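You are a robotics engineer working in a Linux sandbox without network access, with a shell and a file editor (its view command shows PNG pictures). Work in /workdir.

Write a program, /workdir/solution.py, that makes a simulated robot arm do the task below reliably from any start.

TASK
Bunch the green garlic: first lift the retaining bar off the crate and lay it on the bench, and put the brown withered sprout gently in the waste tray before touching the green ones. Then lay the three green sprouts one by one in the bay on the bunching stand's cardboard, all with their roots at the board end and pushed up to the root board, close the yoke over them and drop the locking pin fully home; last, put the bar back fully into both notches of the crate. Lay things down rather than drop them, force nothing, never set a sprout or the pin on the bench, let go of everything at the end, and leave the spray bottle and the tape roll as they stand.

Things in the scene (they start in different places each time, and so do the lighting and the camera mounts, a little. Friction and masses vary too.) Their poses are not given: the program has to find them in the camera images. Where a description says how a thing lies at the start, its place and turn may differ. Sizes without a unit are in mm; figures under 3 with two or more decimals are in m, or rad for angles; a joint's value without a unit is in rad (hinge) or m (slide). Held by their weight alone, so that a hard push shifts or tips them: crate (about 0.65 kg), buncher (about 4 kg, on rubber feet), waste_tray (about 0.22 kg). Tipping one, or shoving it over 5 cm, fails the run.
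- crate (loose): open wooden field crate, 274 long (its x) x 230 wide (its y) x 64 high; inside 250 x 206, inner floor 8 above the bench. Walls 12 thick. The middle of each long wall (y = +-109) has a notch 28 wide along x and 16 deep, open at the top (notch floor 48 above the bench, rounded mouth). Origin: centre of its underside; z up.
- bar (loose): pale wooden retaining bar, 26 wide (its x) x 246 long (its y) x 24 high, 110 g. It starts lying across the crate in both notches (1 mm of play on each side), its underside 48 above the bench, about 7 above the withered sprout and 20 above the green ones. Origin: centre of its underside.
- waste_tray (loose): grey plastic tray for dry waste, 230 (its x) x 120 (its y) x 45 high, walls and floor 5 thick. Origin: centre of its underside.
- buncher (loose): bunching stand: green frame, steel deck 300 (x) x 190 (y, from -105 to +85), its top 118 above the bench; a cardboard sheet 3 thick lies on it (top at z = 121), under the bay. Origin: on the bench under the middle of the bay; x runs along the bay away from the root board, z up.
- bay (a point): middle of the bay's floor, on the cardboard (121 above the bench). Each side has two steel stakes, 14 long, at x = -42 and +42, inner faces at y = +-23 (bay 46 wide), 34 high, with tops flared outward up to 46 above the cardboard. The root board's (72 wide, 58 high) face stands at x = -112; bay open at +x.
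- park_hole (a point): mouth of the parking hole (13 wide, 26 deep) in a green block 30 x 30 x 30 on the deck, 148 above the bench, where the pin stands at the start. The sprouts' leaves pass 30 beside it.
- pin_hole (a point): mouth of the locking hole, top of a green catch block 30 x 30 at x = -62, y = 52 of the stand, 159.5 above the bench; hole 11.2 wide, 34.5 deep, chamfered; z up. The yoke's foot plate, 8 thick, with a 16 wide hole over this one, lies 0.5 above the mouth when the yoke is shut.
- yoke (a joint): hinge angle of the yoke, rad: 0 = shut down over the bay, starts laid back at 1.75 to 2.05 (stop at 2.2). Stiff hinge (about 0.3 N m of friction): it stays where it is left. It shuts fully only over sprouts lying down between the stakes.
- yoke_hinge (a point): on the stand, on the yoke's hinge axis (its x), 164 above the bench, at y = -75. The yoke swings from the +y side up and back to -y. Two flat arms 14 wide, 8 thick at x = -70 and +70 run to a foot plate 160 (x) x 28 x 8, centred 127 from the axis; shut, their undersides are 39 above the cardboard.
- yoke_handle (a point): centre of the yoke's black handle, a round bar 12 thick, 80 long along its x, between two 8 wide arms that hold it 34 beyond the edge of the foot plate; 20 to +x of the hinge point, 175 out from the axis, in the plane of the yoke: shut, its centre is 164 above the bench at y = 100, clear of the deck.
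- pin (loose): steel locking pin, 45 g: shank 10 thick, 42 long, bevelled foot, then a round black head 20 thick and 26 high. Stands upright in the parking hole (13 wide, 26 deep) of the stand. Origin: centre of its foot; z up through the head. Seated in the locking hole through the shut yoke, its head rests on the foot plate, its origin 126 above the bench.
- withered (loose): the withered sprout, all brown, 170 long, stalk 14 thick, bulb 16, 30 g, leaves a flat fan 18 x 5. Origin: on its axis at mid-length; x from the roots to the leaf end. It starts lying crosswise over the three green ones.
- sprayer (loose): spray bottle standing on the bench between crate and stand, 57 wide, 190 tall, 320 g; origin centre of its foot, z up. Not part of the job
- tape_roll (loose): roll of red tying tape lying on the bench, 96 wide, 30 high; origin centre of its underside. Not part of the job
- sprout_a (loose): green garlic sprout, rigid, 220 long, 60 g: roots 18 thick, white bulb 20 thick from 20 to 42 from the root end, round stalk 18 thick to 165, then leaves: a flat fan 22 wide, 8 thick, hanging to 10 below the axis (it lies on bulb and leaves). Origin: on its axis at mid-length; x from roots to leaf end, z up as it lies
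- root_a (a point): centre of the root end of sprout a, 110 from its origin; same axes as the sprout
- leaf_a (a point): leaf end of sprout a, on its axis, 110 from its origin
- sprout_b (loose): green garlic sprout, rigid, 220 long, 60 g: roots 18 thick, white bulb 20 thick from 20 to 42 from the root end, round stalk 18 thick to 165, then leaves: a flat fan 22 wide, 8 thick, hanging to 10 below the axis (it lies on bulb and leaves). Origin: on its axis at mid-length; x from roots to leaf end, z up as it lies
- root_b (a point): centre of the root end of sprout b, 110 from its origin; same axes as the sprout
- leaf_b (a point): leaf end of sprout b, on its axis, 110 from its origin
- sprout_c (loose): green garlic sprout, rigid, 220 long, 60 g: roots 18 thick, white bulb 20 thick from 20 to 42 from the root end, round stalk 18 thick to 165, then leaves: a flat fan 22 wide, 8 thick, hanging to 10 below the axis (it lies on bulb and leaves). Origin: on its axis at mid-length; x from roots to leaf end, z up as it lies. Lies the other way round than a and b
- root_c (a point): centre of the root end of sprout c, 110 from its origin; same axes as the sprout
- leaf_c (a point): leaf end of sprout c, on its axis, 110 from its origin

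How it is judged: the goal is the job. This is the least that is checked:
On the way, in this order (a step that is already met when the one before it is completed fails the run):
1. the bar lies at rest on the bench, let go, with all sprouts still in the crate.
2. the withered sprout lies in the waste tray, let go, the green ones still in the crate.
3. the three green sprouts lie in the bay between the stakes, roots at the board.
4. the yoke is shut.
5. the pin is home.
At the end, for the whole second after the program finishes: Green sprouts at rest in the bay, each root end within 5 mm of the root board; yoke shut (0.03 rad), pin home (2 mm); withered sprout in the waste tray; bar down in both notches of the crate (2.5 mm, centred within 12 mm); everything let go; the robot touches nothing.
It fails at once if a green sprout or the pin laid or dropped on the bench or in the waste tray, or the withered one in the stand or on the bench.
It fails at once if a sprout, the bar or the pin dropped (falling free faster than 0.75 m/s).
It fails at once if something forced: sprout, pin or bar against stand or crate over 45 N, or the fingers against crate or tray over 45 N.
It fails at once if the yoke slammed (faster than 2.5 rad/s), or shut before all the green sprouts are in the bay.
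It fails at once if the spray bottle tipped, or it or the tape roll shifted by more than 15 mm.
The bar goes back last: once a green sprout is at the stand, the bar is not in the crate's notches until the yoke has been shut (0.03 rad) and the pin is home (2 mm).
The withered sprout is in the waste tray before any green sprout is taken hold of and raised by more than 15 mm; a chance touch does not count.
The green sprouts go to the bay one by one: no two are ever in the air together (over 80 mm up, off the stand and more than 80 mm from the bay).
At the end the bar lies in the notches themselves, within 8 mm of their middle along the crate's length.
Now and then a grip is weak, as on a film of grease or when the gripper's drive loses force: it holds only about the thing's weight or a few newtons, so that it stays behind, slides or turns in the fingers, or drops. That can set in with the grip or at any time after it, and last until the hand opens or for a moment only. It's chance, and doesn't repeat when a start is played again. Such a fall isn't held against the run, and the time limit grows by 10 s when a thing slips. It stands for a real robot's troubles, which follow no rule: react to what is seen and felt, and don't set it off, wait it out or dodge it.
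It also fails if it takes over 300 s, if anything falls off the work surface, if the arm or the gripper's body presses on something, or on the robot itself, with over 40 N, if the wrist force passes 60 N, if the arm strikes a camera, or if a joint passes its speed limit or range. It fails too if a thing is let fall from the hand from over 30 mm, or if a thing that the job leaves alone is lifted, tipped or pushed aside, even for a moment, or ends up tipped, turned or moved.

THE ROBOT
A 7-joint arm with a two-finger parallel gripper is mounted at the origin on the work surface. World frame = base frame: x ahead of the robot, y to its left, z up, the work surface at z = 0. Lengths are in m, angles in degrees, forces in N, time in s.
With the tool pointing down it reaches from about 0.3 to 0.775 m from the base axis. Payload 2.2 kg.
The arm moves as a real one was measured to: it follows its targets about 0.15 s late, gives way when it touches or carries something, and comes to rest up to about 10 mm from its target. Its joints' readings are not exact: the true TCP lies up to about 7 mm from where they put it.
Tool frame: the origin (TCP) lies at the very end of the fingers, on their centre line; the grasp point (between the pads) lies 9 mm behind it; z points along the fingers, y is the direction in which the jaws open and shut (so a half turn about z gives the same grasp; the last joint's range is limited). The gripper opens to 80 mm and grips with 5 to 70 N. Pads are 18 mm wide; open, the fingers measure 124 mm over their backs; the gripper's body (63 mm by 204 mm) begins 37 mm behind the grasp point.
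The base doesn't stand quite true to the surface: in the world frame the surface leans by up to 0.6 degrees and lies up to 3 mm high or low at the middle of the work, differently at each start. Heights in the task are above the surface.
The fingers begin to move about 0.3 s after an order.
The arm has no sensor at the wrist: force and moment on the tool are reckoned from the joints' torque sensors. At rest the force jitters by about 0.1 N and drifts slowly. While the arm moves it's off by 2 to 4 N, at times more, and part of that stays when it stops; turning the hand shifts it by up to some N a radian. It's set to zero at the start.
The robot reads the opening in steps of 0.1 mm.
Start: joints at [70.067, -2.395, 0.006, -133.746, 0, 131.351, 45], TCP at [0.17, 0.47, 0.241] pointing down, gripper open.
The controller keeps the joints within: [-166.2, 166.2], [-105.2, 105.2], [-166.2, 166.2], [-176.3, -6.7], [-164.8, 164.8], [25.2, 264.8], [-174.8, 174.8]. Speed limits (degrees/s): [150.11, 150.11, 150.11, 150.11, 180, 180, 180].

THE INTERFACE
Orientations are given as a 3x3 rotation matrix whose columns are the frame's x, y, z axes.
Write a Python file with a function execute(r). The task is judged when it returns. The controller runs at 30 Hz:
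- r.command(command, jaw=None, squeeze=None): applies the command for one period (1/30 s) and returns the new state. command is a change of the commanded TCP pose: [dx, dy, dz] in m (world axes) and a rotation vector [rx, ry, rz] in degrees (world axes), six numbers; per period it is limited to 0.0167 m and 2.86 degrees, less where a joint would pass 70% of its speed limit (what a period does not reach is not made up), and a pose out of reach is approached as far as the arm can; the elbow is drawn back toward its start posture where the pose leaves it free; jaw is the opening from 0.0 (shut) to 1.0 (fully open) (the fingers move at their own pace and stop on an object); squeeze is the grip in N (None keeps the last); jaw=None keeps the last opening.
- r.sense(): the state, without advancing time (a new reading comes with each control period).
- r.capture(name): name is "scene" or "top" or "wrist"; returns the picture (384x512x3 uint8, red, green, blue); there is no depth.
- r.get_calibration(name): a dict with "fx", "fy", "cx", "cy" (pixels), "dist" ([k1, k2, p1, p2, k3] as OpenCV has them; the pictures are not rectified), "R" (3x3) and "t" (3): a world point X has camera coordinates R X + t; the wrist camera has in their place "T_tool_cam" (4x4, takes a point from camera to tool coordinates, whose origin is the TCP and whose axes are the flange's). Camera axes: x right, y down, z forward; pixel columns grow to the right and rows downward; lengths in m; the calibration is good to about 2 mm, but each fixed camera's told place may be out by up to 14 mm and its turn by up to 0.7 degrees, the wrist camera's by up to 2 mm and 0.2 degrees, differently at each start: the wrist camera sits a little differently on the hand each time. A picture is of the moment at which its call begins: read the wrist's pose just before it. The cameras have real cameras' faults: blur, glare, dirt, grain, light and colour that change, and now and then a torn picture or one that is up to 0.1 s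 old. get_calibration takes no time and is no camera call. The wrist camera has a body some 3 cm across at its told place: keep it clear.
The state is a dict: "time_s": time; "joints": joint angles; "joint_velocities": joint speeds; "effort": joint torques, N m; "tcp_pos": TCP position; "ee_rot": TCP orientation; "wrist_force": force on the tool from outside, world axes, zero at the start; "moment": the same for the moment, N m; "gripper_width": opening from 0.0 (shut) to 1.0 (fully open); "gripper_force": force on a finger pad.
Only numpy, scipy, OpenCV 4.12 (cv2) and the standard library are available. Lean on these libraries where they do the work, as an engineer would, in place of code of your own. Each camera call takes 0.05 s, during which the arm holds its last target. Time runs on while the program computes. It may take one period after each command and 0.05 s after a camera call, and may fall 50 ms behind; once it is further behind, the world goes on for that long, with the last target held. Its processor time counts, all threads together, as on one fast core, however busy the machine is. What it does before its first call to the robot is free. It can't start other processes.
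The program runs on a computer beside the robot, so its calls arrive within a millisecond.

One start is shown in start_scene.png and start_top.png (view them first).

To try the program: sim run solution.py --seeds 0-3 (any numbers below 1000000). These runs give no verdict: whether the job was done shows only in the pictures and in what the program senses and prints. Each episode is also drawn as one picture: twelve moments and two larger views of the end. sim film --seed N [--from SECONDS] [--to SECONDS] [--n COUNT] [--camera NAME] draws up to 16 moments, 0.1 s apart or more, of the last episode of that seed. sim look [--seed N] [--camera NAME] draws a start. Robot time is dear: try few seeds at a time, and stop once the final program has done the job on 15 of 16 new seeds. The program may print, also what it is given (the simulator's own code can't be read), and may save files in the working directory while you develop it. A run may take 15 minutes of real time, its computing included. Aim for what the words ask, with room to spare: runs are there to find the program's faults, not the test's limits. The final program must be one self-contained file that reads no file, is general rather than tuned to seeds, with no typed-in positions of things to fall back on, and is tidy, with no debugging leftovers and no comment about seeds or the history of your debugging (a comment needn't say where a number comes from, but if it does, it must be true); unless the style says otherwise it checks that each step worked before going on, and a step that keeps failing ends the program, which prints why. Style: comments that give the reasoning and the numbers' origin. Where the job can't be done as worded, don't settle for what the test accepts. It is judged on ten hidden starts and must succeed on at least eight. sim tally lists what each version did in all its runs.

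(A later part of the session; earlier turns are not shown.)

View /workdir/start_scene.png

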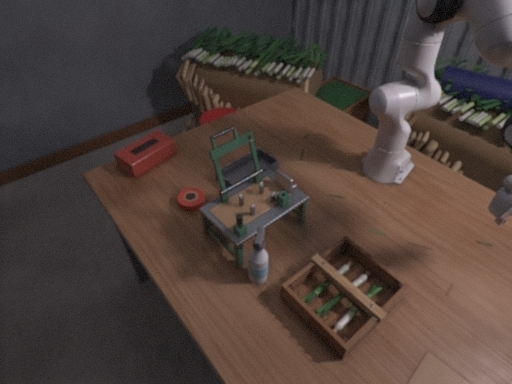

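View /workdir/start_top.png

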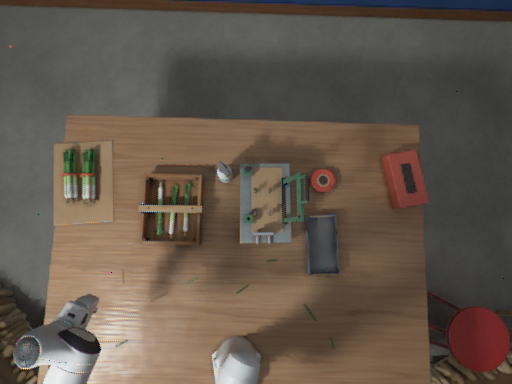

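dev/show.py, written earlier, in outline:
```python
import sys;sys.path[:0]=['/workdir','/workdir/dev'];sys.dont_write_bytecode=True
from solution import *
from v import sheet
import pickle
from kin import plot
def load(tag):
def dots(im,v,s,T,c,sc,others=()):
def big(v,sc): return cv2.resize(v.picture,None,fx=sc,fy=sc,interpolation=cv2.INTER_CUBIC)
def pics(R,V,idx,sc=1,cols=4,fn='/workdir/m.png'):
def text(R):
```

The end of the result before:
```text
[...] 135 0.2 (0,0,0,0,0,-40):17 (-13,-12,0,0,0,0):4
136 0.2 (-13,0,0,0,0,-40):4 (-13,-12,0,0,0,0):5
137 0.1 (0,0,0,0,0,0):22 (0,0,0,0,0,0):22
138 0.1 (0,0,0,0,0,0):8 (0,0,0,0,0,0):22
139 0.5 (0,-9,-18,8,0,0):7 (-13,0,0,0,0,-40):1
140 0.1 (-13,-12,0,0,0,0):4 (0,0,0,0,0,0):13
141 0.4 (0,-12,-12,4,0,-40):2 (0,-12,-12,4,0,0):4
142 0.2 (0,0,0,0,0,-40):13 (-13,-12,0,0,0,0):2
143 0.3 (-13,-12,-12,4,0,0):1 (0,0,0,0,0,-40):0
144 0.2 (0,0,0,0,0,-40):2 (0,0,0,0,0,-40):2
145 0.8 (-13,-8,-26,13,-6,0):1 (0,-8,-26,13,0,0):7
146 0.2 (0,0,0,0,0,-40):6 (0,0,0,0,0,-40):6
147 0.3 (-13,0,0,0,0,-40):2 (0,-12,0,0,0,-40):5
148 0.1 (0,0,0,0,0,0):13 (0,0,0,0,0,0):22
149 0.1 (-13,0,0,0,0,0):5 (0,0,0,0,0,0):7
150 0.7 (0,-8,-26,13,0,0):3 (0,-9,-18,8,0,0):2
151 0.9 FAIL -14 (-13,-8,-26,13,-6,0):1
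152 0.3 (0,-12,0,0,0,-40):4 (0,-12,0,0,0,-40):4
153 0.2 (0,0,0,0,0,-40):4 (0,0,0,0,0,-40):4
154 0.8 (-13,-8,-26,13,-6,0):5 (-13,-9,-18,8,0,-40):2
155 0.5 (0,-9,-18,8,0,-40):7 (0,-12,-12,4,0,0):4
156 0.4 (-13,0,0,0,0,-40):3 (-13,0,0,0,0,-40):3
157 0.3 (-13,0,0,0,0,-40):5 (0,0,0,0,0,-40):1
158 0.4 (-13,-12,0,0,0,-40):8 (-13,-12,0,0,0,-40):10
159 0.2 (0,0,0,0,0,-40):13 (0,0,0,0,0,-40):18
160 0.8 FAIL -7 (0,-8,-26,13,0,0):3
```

```bash
cd /workdir && python3 -m pyflakes solution.py; md5sum solution.py; sim run solution.py --seeds 300-303 | tee dev/f1.txt
```

```text
fb6f297f9d728e7efe896e43e2b480ee  solution.py
seed 300: ran (188.78 s, 9.02 s of it while the program computed)
  peaks (forces smoothed over 0.04 s; joint_speed as a share of its limit): {'wrist_N': 9.75, 'joint_speed': 0.48}
  printed:
     32.7 s  done: lay the bar on the bench (felt and seen)
     63.1 s  done: put the withered sprout in the tray (at +1, -0 mm from its middle)
     88.6 s  done: lay the first green sprout in the bay (root 0.1 mm from the board, -9 mm off the middle)
    115.5 s  done: lay the second green sprout in the bay (root -0.2 mm from the board, +10 mm off the middle)
    136.6 s  done: lay the third green sprout in the bay (root 1.2 mm from the board, +2 mm off the middle)
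    150.4 s  done: shut the yoke (-0.4 degrees)
    167.5 s  done: put the pin home (felt at +0.3 mm, seen at -2.2 mm)
    186.7 s  done: put the bar back (+0.3 mm off centre)
seed 301: ran (183.39 s, 8.43 s of it while the program computed)
  peaks (forces smoothed over 0.04 s; joint_speed as a share of its limit): {'wrist_N': 9.98, 'joint_speed': 0.48}
  printed:
     32.1 s  done: lay the bar on the bench (felt and seen)
     61.8 s  done: put the withered sprout in the tray (at -1, -10 mm from its middle)
     91.5 s  done: lay the first green sprout in the bay (root -0.4 mm from the board, -14 mm off the middle)
    111.9 s  done: lay the second green sprout in the bay (root -0.1 mm from the board, +10 mm off the middle)
    132.0 s  done: lay the third green sprout in the bay (root 0.3 mm from the board, -0 mm off the middle)
    145.9 s  done: shut the yoke (0.1 degrees)
    162.1 s  done: put the pin home (felt at -0.8 mm, seen at -2.6 mm)
    181.5 s  done: put the bar back (-0.4 mm off centre)
seed 302: ran (176.87 s, 9.03 s of it while the program computed)
  peaks (forces smoothed over 0.04 s; joint_speed as a share of its limit): {'wrist_N': 8.23, 'joint_speed': 0.5}
  printed:
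     32.5 s  done: lay the bar on the bench (felt and seen)
     58.4 s  done: put the withered sprout in the tray (at -13, -13 mm from its middle)
     82.3 s  done: lay the first green sprout in the bay (root -0.1 mm from the board, -14 mm off the middle)
    101.5 s  done: lay the second green sprout in the bay (root -0.1 mm from the board, +11 mm off the middle)
    126.7 s  done: lay the third green sprout in the bay (root 0.2 mm from the board, -1 mm off the middle)
    140.3 s  done: shut the yoke (-0.1 degrees)
    156.1 s  done: put the pin home (felt at -0.5 mm, seen at -2.3 mm)
    174.8 s  done: put the bar back (+0.0 mm off centre)
seed 303: ran (186.05 s, 8.42 s of it while the program computed)
  peaks (forces smoothed over 0.04 s; joint_speed as a share of its limit): {'wrist_N': 10.53, 'joint_speed': 0.46}
  printed:
     32.4 s  done: lay the bar on the bench (felt and seen)
     61.8 s  done: put the withered sprout in the tray (at +0, +2 mm from its middle)
     92.3 s  done: lay the first green sprout in the bay (root -0.0 mm from the board, -14 mm off the middle)
    113.1 s  done: lay the second green sprout in the bay (root -0.3 mm from the board, +8 mm off the middle)
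    134.3 s  done: lay the third green sprout in the bay (root 0.5 mm from the board, -2 mm off the middle)
    148.6 s  done: shut the yoke (-0.2 degrees)
    164.9 s  done: put the pin home (felt at +0.0 mm, seen at -2.3 mm)
    184.0 s  done: put the bar back (+0.4 mm off centre)
seed 300 drawn, picture: /workdir/pics/film_40_300.png
seed 301 drawn, picture: /workdir/pics/film_40_301.png
seed 302 drawn, picture: /workdir/pics/film_40_302.png
seed 303 drawn, picture: /workdir/pics/film_40_303.png
4 run
```

```bash
cd /workdir && sim run solution.py --seeds 304-307 | tee dev/f2.txt
```

```text
seed 304: ran (196.32 s, 9.6 s of it while the program computed)
  peaks (forces smoothed over 0.04 s; joint_speed as a share of its limit): {'wrist_N': 9.83, 'joint_speed': 0.46}
  printed:
     32.9 s  done: lay the bar on the bench (felt and seen)
     63.8 s  done: put the withered sprout in the tray (at -13, -14 mm from its middle)
     95.2 s  done: lay the first green sprout in the bay (root 0.0 mm from the board, -14 mm off the middle)
    102.0 s  trouble, trying to lay the second green sprout in the bay: the hand was stopped short of the sprout
    123.1 s  done: lay the second green sprout in the bay (root 0.7 mm from the board, +10 mm off the middle)
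    145.2 s  done: lay the third green sprout in the bay (root 1.0 mm from the board, +1 mm off the middle)
    159.1 s  done: shut the yoke (-0.4 degrees)
    174.9 s  done: put the pin home (felt at +0.4 mm, seen at -1.2 mm)
    194.3 s  done: put the bar back (+0.5 mm off centre)
seed 305: ran (186.4 s, 8.7 s of it while the program computed)
  peaks (forces smoothed over 0.04 s; joint_speed as a share of its limit): {'wrist_N': 9.67, 'joint_speed': 0.45}
  printed:
     32.4 s  done: lay the bar on the bench (felt and seen)
     62.5 s  done: put the withered sprout in the tray (at -12, +1 mm from its middle)
     86.7 s  done: lay the first green sprout in the bay (root -0.2 mm from the board, -14 mm off the middle)
    108.0 s  done: lay the second green sprout in the bay (root 0.1 mm from the board, +12 mm off the middle)
    134.4 s  done: lay the third green sprout in the bay (root 0.6 mm from the board, +1 mm off the middle)
    149.1 s  done: shut the yoke (-0.3 degrees)
    165.2 s  done: put the pin home (felt at -0.1 mm, seen at -1.6 mm)
    184.4 s  done: put the bar back (-0.5 mm off centre)
seed 306: ran (175.38 s, 8.12 s of it while the program computed)
  peaks (forces smoothed over 0.04 s; joint_speed as a share of its limit): {'wrist_N': 25.54, 'joint_speed': 0.48}
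  printed:
     32.2 s  done: lay the bar on the bench (felt and seen)
     63.2 s  done: put the withered sprout in the tray (at +1, -1 mm from its middle)
     88.8 s  done: lay the first green sprout in the bay (root -0.2 mm from the board, -14 mm off the middle)
    110.5 s  done: lay the second green sprout in the bay (root 0.3 mm from the board, +9 mm off the middle)
    137.1 s  done: lay the third green sprout in the bay (root -3.1 mm from the board, -1 mm off the middle)
    145.7 s  trouble, trying to shut the yoke: the yoke does not follow
    151.5 s  trouble, trying to shut the yoke: the yoke does not follow
    157.0 s  trouble, trying to shut the yoke: the yoke does not follow
    162.5 s  trouble, trying to shut the yoke: the yoke does not follow
    168.1 s  trouble, trying to shut the yoke: the yoke does not follow
    173.6 s  trouble, trying to shut the yoke: the yoke does not follow
    Stopped: could not shut the yoke in 6 tries
seed 307: ran (180.91 s, 9.21 s of it while the program computed)
  peaks (forces smoothed over 0.04 s; joint_speed as a share of its limit): {'wrist_N': 12.21, 'joint_speed': 0.59}
  printed:
     32.5 s  done: lay the bar on the bench (felt and seen)
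     58.9 s  done: put the withered sprout in the tray (at -13, -8 mm from its middle)
     83.8 s  done: lay the first green sprout in the bay (root 1.7 mm from the board, -14 mm off the middle)
    104.2 s  done: lay the second green sprout in the bay (root 2.2 mm from the board, +11 mm off the middle)
    129.8 s  done: lay the third green sprout in the bay (root 0.3 mm from the board, -1 mm off the middle)
    143.9 s  done: shut the yoke (-0.2 degrees)
    160.0 s  done: put the pin home (felt at -0.1 mm, seen at -2.3 mm)
    179.0 s  done: put the bar back (-0.5 mm off centre)
seed 304 drawn, picture: /workdir/pics/film_44_304.png
seed 305 drawn, picture: /workdir/pics/film_44_305.png
seed 306 drawn, picture: /workdir/pics/film_44_306.png
seed 307 drawn, picture: /workdir/pics/film_44_307.png
4 run
```

```bash
cd /workdir && sim film --seed 306 --from 130.5 --to 137.5 --n 16 --camera wrist
```

View /workdir/pics/film_44_306.png

View /workdir/pics/part_8_306.png

```text
picture: /workdir/pics/part_8_306.png
```

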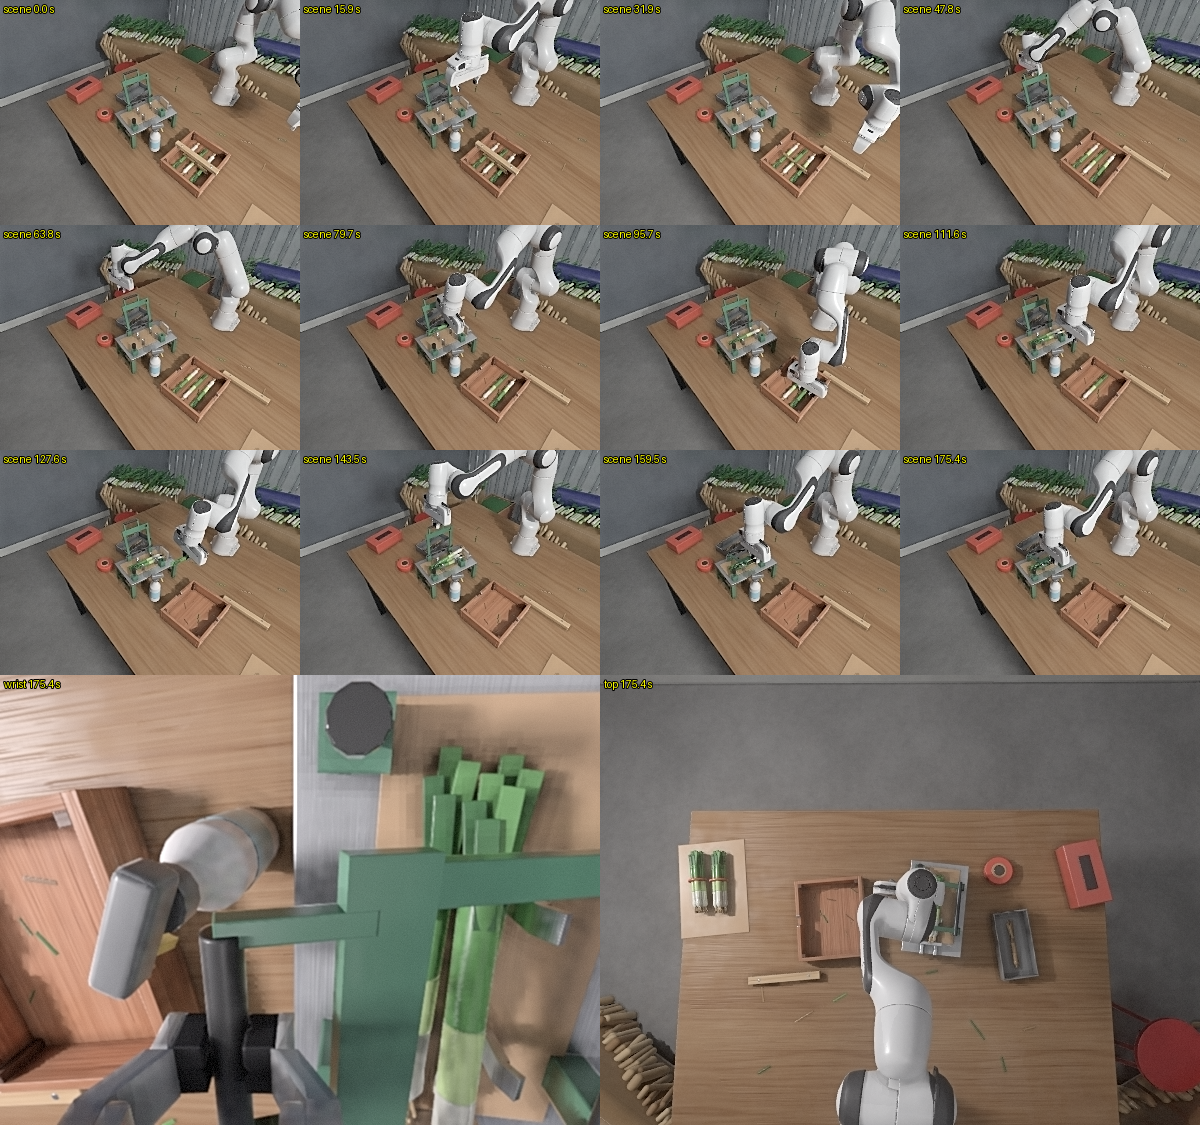

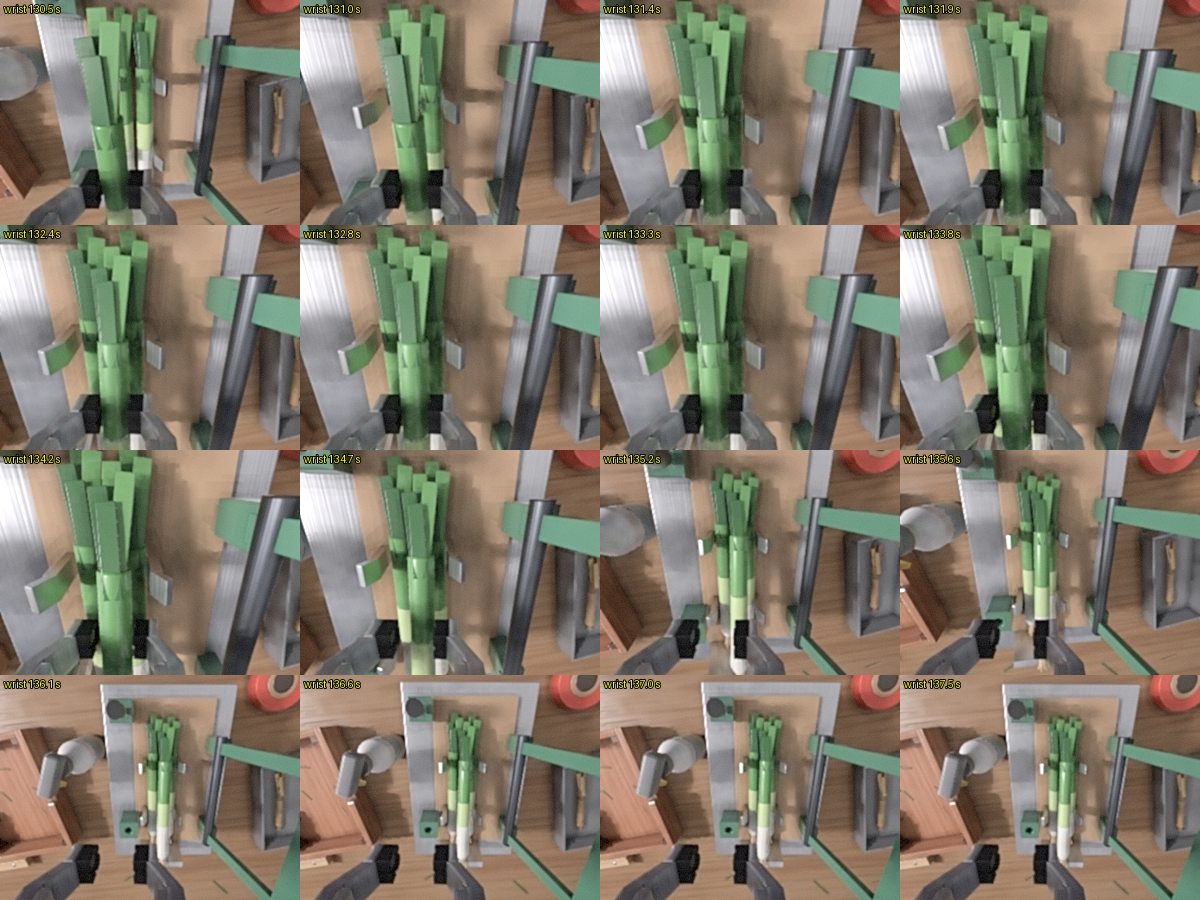

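```bash
cd /workdir && sim film --seed 306 --from 118.5 --to 131.5 --n 16 --camera wrist; sim film --seed 304 --from 100 --to 103 --n 8 --camera wrist
```

View /workdir/pics/part_9_306.png

View /workdir/pics/part_10_304.png

```text
picture: /workdir/pics/part_9_306.png
picture: /workdir/pics/part_10_304.png
```

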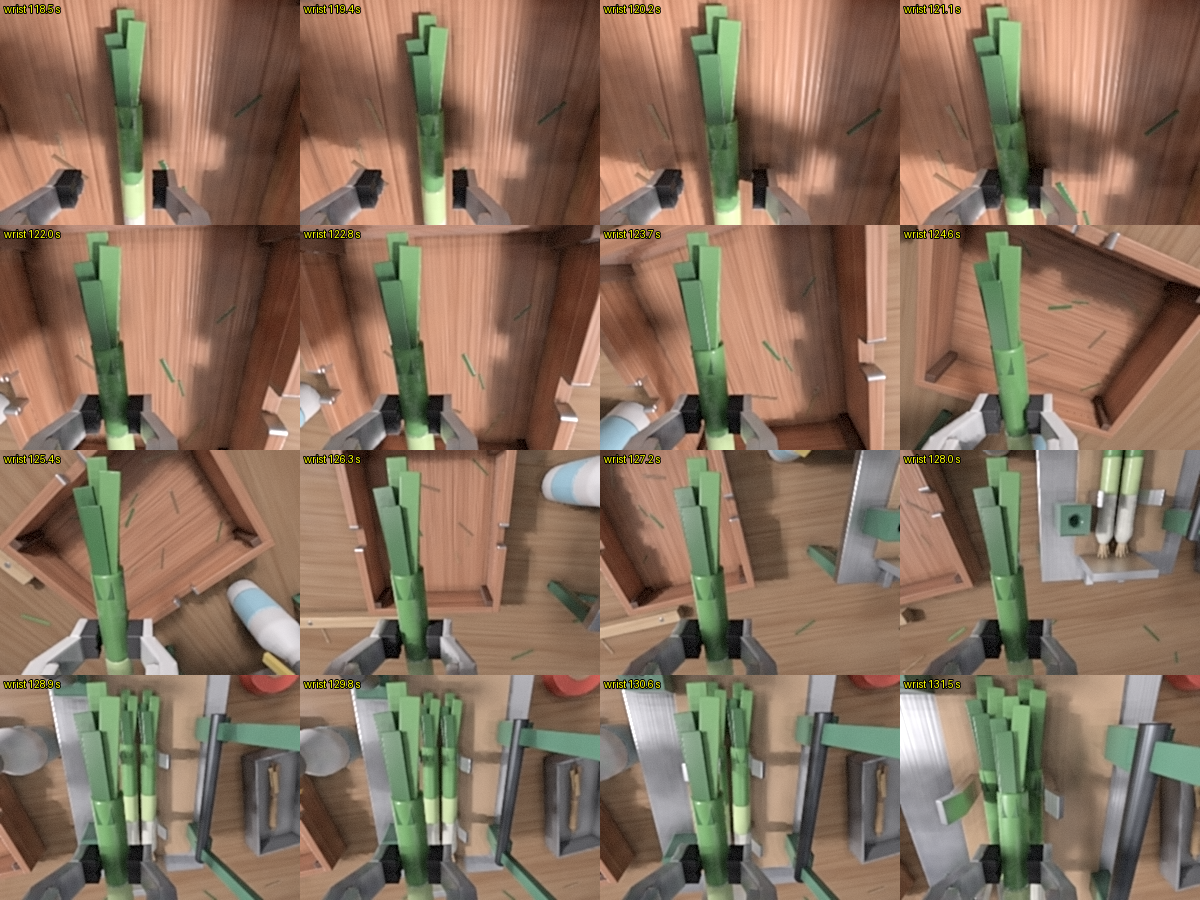

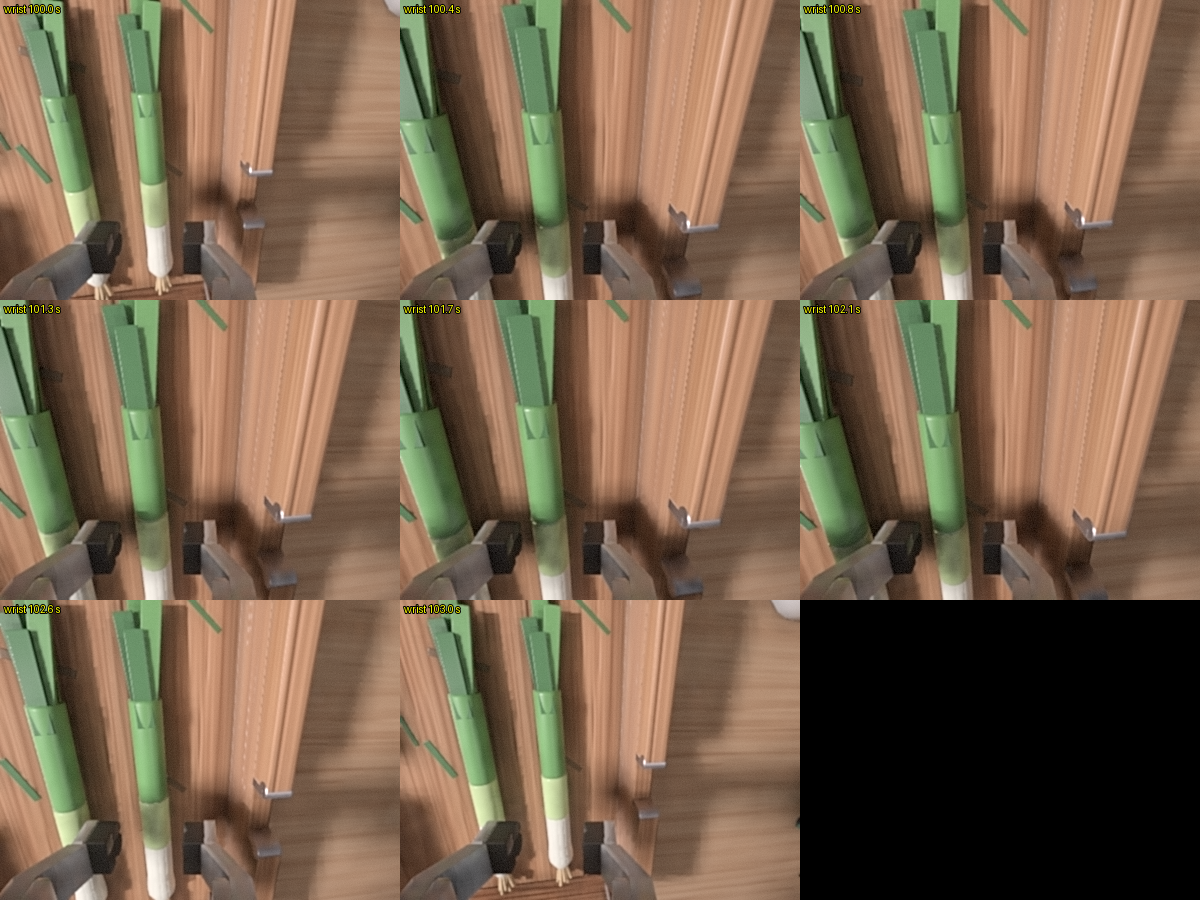

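```bash
cd /workdir && sim tally | tail -2; sim run dev/rec.py --seeds 304,306
```

```text
version 8, dev/rec.py: 1 runs, on seeds 203; peak wrist force 9 N, highest fall 7 mm, largest shift of a thing to be left alone 0 mm
version 9, solution.py as it stands: 8 runs, on seeds 300-307; peak wrist force 26 N, highest fall 2 mm, largest shift of a thing to be left alone 0 mm
seed 304: ran (199.5 s, 9.48 s of it while the program computed)
  peaks (forces smoothed over 0.04 s; joint_speed as a share of its limit): {'wrist_N': 9.45, 'joint_speed': 0.47}
  printed:
     32.5 s  done: lay the bar on the bench (felt and seen)
     63.0 s  done: put the withered sprout in the tray (at -12, -14 mm from its middle)
     94.1 s  done: lay the first green sprout in the bay (root 0.3 mm from the board, -14 mm off the middle)
    105.7 s  trouble, trying to lay the second green sprout in the bay: the grip went weak
    126.8 s  done: lay the second green sprout in the bay (root 0.2 mm from the board, +8 mm off the middle)
    148.9 s  done: lay the third green sprout in the bay (root 0.5 mm from the board, +3 mm off the middle)
    162.8 s  done: shut the yoke (-0.5 degrees)
    178.5 s  done: put the pin home (felt at +0.1 mm, seen at -1.4 mm)
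    197.3 s  done: put the bar back (+0.6 mm off centre)
    rec 5833 zero [ 0.    0.37 -0.6   0.15  1.03 -0.12  1.62] stand moved [ 0.69  0.25  0.61  0.01 -0.13  0.12] crate moved [ 1.15  6.28  1.62 -0.53 -0.18  0.22]
    peaks [(104.9, np.float64(16.2), 'wait'), (194.0, np.float64(19.1), 'touch')]
seed 306: ran (192.29 s, 9.41 s of it while the program computed)
  peaks (forces smoothed over 0.04 s; joint_speed as a share of its limit): {'wrist_N': 43.16, 'joint_speed': 0.51}
  printed:
     32.8 s  done: lay the bar on the bench (felt and seen)
     62.4 s  done: put the withered sprout in the tray (at +1, -0 mm from its middle)
     87.8 s  done: lay the first green sprout in the bay (root -0.2 mm from the board, -13 mm off the middle)
    109.4 s  done: lay the second green sprout in the bay (root 0.1 mm from the board, +8 mm off the middle)
    136.2 s  done: lay the third green sprout in the bay (root 0.8 mm from the board, -2 mm off the middle)
    141.6 s  trouble, trying to shut the yoke: the fingers closed to 1.0 mm instead of 12
    142.8 s  trouble, trying to shut the yoke: the hand ran into something
    155.2 s  done: shut the yoke (-0.5 degrees)
    170.9 s  done: put the pin home (felt at +0.5 mm, seen at -1.2 mm)
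    190.1 s  done: put the bar back (-0.7 mm off centre)
    rec 13845 zero [ 0.    0.02 -1.06 -0.83  1.58  0.53  0.89] stand moved [-2.13  0.    1.11  0.03 -0.04 -0.11] crate moved [-1.07 -0.41  0.43 -0.12 -0.13  0.01]
    peaks [(29.3, np.float64(23.1), 'touch'), (72.9, np.float64(14.9), 'wait'), (142.0, np.float64(43.8), 'jaws')]
seed 304 drawn, picture: /workdir/pics/film_46_304.png
seed 306 drawn, picture: /workdir/pics/film_46_306.png
2 run
```

```bash
cd /workdir/dev && python3 show.py 13845 t | cut -c1-170 | awk '$1>112 && $1<156' | grep -v "search"; python3 show.py 13845 t | grep see_yoke; python3 show.py 13845 c 127 144; python3 - <<'E'
import sys;sys.argv=['']
from show import *
R,V=load('13845');I=[i for i,v in enumerate(V) if 120<v.t<147];pics(R,V,I,2,2)
E
python3 show.py 5833 t | cut -c1-170 | grep -E "grip|touch|see_crate #|_crate #"
```

View /workdir/m.png

View /workdir/m2.png

```text
 118.5 touch 1.3s (array([-0., -0., -1.]), np.float64(20.32622890447051)) False w=45.9 stand[-69.  325.8  11.8] crate[-2.4 -9.4 12.4]
 119.2 grip 0.8s (18, 30) None w=17.1 stand[-68.8 326.9  11.6] crate[-2.  -8.3 12.2]
 121.0   fit see_load #23 q=0.43 d=[ 1.3  0.   0.3 -0.  -1.2  0.1] p=[544.  195.7 101.4]
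 121.0   fit see_load #23 q=0.44 d=[-2.3  0.9 -0.3 -0.  -4.1  1.1] p=[547.5 195.1 100.7]
 121.0     choose lay a sprout in the bay n=1 room=5.7/2 cpu=0.02 (6, np.float64(-2.504546176462668))
 121.0     choose move the arm n=1 room=31.1/15 cpu=0.04 2
 121.0     choose move the arm n=1 room=37.5/15 cpu=0.01 2
 121.0     choose move the arm n=1 room=34.9/15 cpu=0.01 2
 121.0     choose move the arm n=1 room=25.3/15 cpu=0.02 2
 128.3   fit see_load #24 q=0.52 d=[ 0.9  0.5  0.1 -0.  -0.2  0.6] p=[ 581.8 -121.   239.8]
 128.3   fit see_stand #24 q=0.60 d=[-0.9 -0.3  0.6  0.1 -0.1 -0.1] p=[ 572.2 -137.7    1. ]
 131.2 touch 1.0s (array([-1. ,  0.1, -0. ]), 14) True w=17.1 stand[ -5.9  -3.  152.9] crate[  -6.3 -344.8  153.5]
 132.5 touch 1.4s (array([-0., -0., -1.]), np.float64(19.0)) True w=17.1 stand[ -6.   -3.2 139.7] crate[  -6.4 -344.9  140.2]
 134.4     choose move the arm n=1 room=32.3/15 cpu=0.01 2
 136.2   fit see_stand #25 q=0.58 d=[ 1.1  0.5 -0.4 -0.1 -0.1 -0.1] p=[ 573.4 -137.3    0.6]
 136.2   fit fit_in_bay #25 q=0.42 d=[-0.2 -0.6 -0.5 -0.   0.6 -0. ] p=[ 571.3 -140.2  146.1]
 136.2     choose move the arm n=3 room=18.3/15 cpu=0.05 3
 139.0   fit see_yoke #26 q=0.43 d=[-0.2  0.  -0.4 -0.  -0.   0. ] p=[ 562.3 -212.4  164.1]
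 143.2     choose move the arm n=1 room=22.9/12 cpu=0.00 2
 144.0   fit see_yoke #27 q=0.57 d=[ 1.5 -0.2  0.8 -0.8 -0.  -0. ] p=[ 563.9 -213.7  163.6]
 146.5 grip 0.6s (12, 12) None w=11.5 stand[  22.6 -121.8  319.5] crate[  -1.3 -466.7  319.5]
 151.5 touch 0.7s (array([-0., -0., -1.]), 26) True w=11.5 stand[ 17.7  99.9 156.8] crate[  38.3 -248.1  157.3]
 153.8     choose move the arm n=1 room=19.0/3 cpu=0.02 2
 155.2   fit see_stand #28 q=0.61 d=[-0.6  0.3 -0.   0.1 -0.   0.2] p=[ 572.9 -136.9    0.6]
 155.2   fit see_yoke #28 q=0.60 d=[ 1.  -0.2  0.1 -0.5  0.  -0. ] p=[ 563. -213.  164.]
 155.2     choose move the arm n=1 room=48.2/15 cpu=0.01 2
  16.6   fit see_yoke #7 q=0.60 d=[-0.1  0.5  0.  -0.2 -0.  -0. ] p=[ 564.2 -213.3  162.9]
 139.0   fit see_yoke #26 q=0.43 d=[-0.2  0.  -0.4 -0.  -0.   0. ] p=[ 562.3 -212.4  164.1]
 144.0   fit see_yoke #27 q=0.57 d=[ 1.5 -0.2  0.8 -0.8 -0.  -0. ] p=[ 563.9 -213.7  163.6]
 155.2   fit see_yoke #28 q=0.60 d=[ 1.  -0.2  0.1 -0.5  0.  -0. ] p=[ 563. -213.  164.]
  24.5 grip 0.7s (26, 35) None w=25.6 stand[-98.2 401.6  58.2] crate[-0.4  3.8 59.1]
  29.3 touch 1.6s (array([-0., -0., -1.]), 24.5) True w=25.6 stand[-311.1  548.4   10.9] crate[-189.2  180.6   11.7]
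  34.8   fit see_crate #10 q=0.37 d=[ 0.1 -0.5  1.4 -0.5 -0.2  0.2] p=[530.1 227.5   2.3]
  34.8     choose grip the sprout n=1 room=20.6/2 cpu=0.02 (-40, 0, 0, 0, 0)
  38.6 touch 1.3s (array([-0., -0., -1.]), np.float64(20.512592119254602)) False w=28.0 stand[-97.2 364.4  28.5] crate[ -5.2 -39.   27.7]
  39.2 grip 0.6s (14, 30) None w=13.1 stand[-97.1 364.9  28.6] crate[ -5.  -38.5  27.8]
  58.9 touch 1.4s (array([-0., -0., -1.]), np.float64(19.973786443079806)) True w=13.1 stand[-117.3 -287.2    4.6] crate[-124.1 -679.7   -0.6]
  69.4   fit see_crate #14 q=0.42 d=[-0.8  0.1 -0.2 -0.  -0.1  0. ] p=[529.3 227.6   2.1]
  69.4   fit sprouts_in_crate #14 q=0.65 d=[-0.5 -1.1  0.   0.  -0.   0.7] p=[525.3 176.5  20.4]
  69.4   fit sprouts_in_crate #14 q=0.66 d=[ 1.  -0.2  0.1 -0.  -0.1 -0.6] p=[527.7 279.9  19.8]
  69.4   fit sprouts_in_crate #14 q=0.61 d=[-0.2  0.2  0.   0.   0.   0.8] p=[523.1 225.8  20.1]
  69.4     choose grip the sprout n=9 room=3.5/2 cpu=0.08 (-2, 9, 0, 0, 0)
  76.2 touch 1.4s (array([-0., -0., -1.]), np.float64(20.00799324745922)) False w=32.0 stand[-106.1  456.2   12.1] crate[ 0.8 53.1 12.2]
  76.8 grip 0.6s (18, 30) None w=17.1 stand[-105.9  457.3   11.8] crate[ 1.1 54.2 11.8]
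  89.1 touch 1.1s (array([-1. ,  0.1,  0. ]), 14) True w=17.1 stand[ -4.5 -13.9 135.3] crate[  31.  -427.9  132.5]
  90.3 touch 1.2s (array([-0., -0., -1.]), np.float64(17.000000000000014)) True w=17.1 stand[ -4.5 -14.4 124.3] crate[  31.  -428.2  121.4]
  97.1   fit see_crate #18 q=0.41 d=[ 0.1  0.3  0.3 -0.1  0.1 -0.1] p=[529.4 227.9   2.4]
  97.1   fit sprouts_in_crate #18 q=0.64 d=[-0.5 -1.3 -0.   0.   0.   0.7] p=[525.3 176.6  20.8]
  97.1   fit sprouts_in_crate #18 q=0.61 d=[-0.2 -0.   0.   0.   0.   0.8] p=[523.2 225.9  20.4]
  97.1     choose grip the sprout n=9 room=2.6/2 cpu=0.07 (-2, 9, 0, 0, 0)
 101.4 touch 1.3s (array([-0., -0., -1.]), np.float64(20.876037907855125)) False w=32.0 stand[-96.7 351.3  12. ] crate[ -6.3 -52.   11.2]
 102.0 grip 0.6s (18, 30) None w=17.1 stand[-96.2 352.1  12.3] crate[ -5.7 -51.3  11.6]
 105.0 touch 2.1s (array([-0., -0., -1.]), np.float64(47.945693938691335)) False w=17.1 stand[-96.5 352.   14.2] crate[ -6.1 -51.3  13.5]
 108.1   fit see_crate #19 q=0.43 d=[-0.6  0.5  0.3  0.  -0.   0.1] p=[530.3 228.3   2.7]
 108.1   fit sprouts_in_crate #19 q=0.59 d=[-0.3 -0.1  0.   0.   0.   0.9] p=[524.  226.3  20.7]
 108.1   fit sprouts_in_crate #19 q=0.64 d=[ 1.1 -0.4 -0.   0.   0.   0.8] p=[525.8 178.   21. ]
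 108.1     choose grip the sprout n=9 room=2.8/2 cpu=0.08 (-2, 9, 0, 0, 0)
 112.3 touch 1.3s (array([-0., -0., -1.]), np.float64(20.85441691456294)) False w=32.0 stand[-96.5 352.6  12.4] crate[ -6.9 -51.2  11.4]
 112.9 grip 0.6s (18, 30) None w=17.1 stand[-96.  352.8  12.7] crate[ -6.3 -51.1  11.7]
 122.0 touch 0.9s (array([-1. ,  0.1, -0. ]), 14) True w=17.1 stand[ -4.4   9.4 142.9] crate[  34.5 -405.1  139.8]
 123.2 touch 1.2s (array([-0., -0., -1.]), np.float64(19.0)) True w=17.1 stand[ -4.5  10.  130.5] crate[  34.5 -404.5  127.4]
 129.8   fit see_crate #23 q=0.44 d=[-0.3  0.3 -0.5  0.   0.   0. ] p=[530.  228.7   2.1]
 129.8   fit sprouts_in_crate #23 q=0.62 d=[-0.3  0.   0.   0.   0.   0.7] p=[523.7 226.8  20.1]
 129.8     choose grip the sprout n=12 room=3.8/2 cpu=0.06 (-2, 6, -7, 0, 0)
 133.9 touch 1.3s (array([-0., -0., -1.]), np.float64(20.748594499166902)) False w=46.1 stand[-104.1  394.3   12. ] crate[-8.  -9.6 11.2]
 134.7 grip 0.8s (18, 30) None w=17.1 stand[-104.3  395.2   12.3] crate[-8.  -8.7 11.5]
 143.9 touch 0.9s (array([-1. ,  0.1,  0. ]), 14) True w=17.1 stand[ -4.   -3.3 152. ] crate[  32.8 -418.7  149. ]
 145.3 touch 1.3s (array([-0., -0., -1.]), np.float64(19.0)) True w=17.1 stand[ -4.   -3.7 138.6] crate[  32.7 -419.   135.6]
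 154.2 grip 0.6s (12, 12) None w=11.5 stand[  22.5 -141.8  311.9] crate[  37.9 -560.3  307.8]
 159.6 touch 0.8s (array([-0., -0., -1.]), 26) True w=11.5 stand[ 17.9 102.1 154.6] crate[  69.3 -317.4  151.9]
 167.3 grip 0.7s (20, 35) None w=18.0 stand[116.1  56.1 170.8] crate[ 160.1 -375.8  167. ]
 174.1 touch 1.8s (array([-0., -0., -1.]), 28) False w=18.0 stand[-61.7  51.9 197.9] crate[ -15.9 -355.7  195. ]
 175.9 touch 1.8s (array([-0., -0., -1.]), np.float64(27.078610953046336)) True w=18.0 stand[-60.8  51.9 175. ] crate[ -15.2 -355.6  172. ]
 181.7   fit see_crate #32 q=0.43 d=[ 0.2  0.1 -0.4  0.1  0.1  0.1] p=[530.2 228.8   1.7]
 188.1 grip 0.7s (26, 35) None w=25.6 stand[-310.6  548.9   10.5] crate[-188.6  174.7   12.6]
 194.2 touch 2.2s (array([-0., -0., -1.]), 41) True w=25.6 stand[-96.8 406.1  58.6] crate[ 1.2  0.9 59.2]
 197.3   fit see_crate #34 q=0.53 d=[ 0.9 -0.5  0.7 -0.1  0.  -0. ] p=[531.2 228.3   2.4]
```

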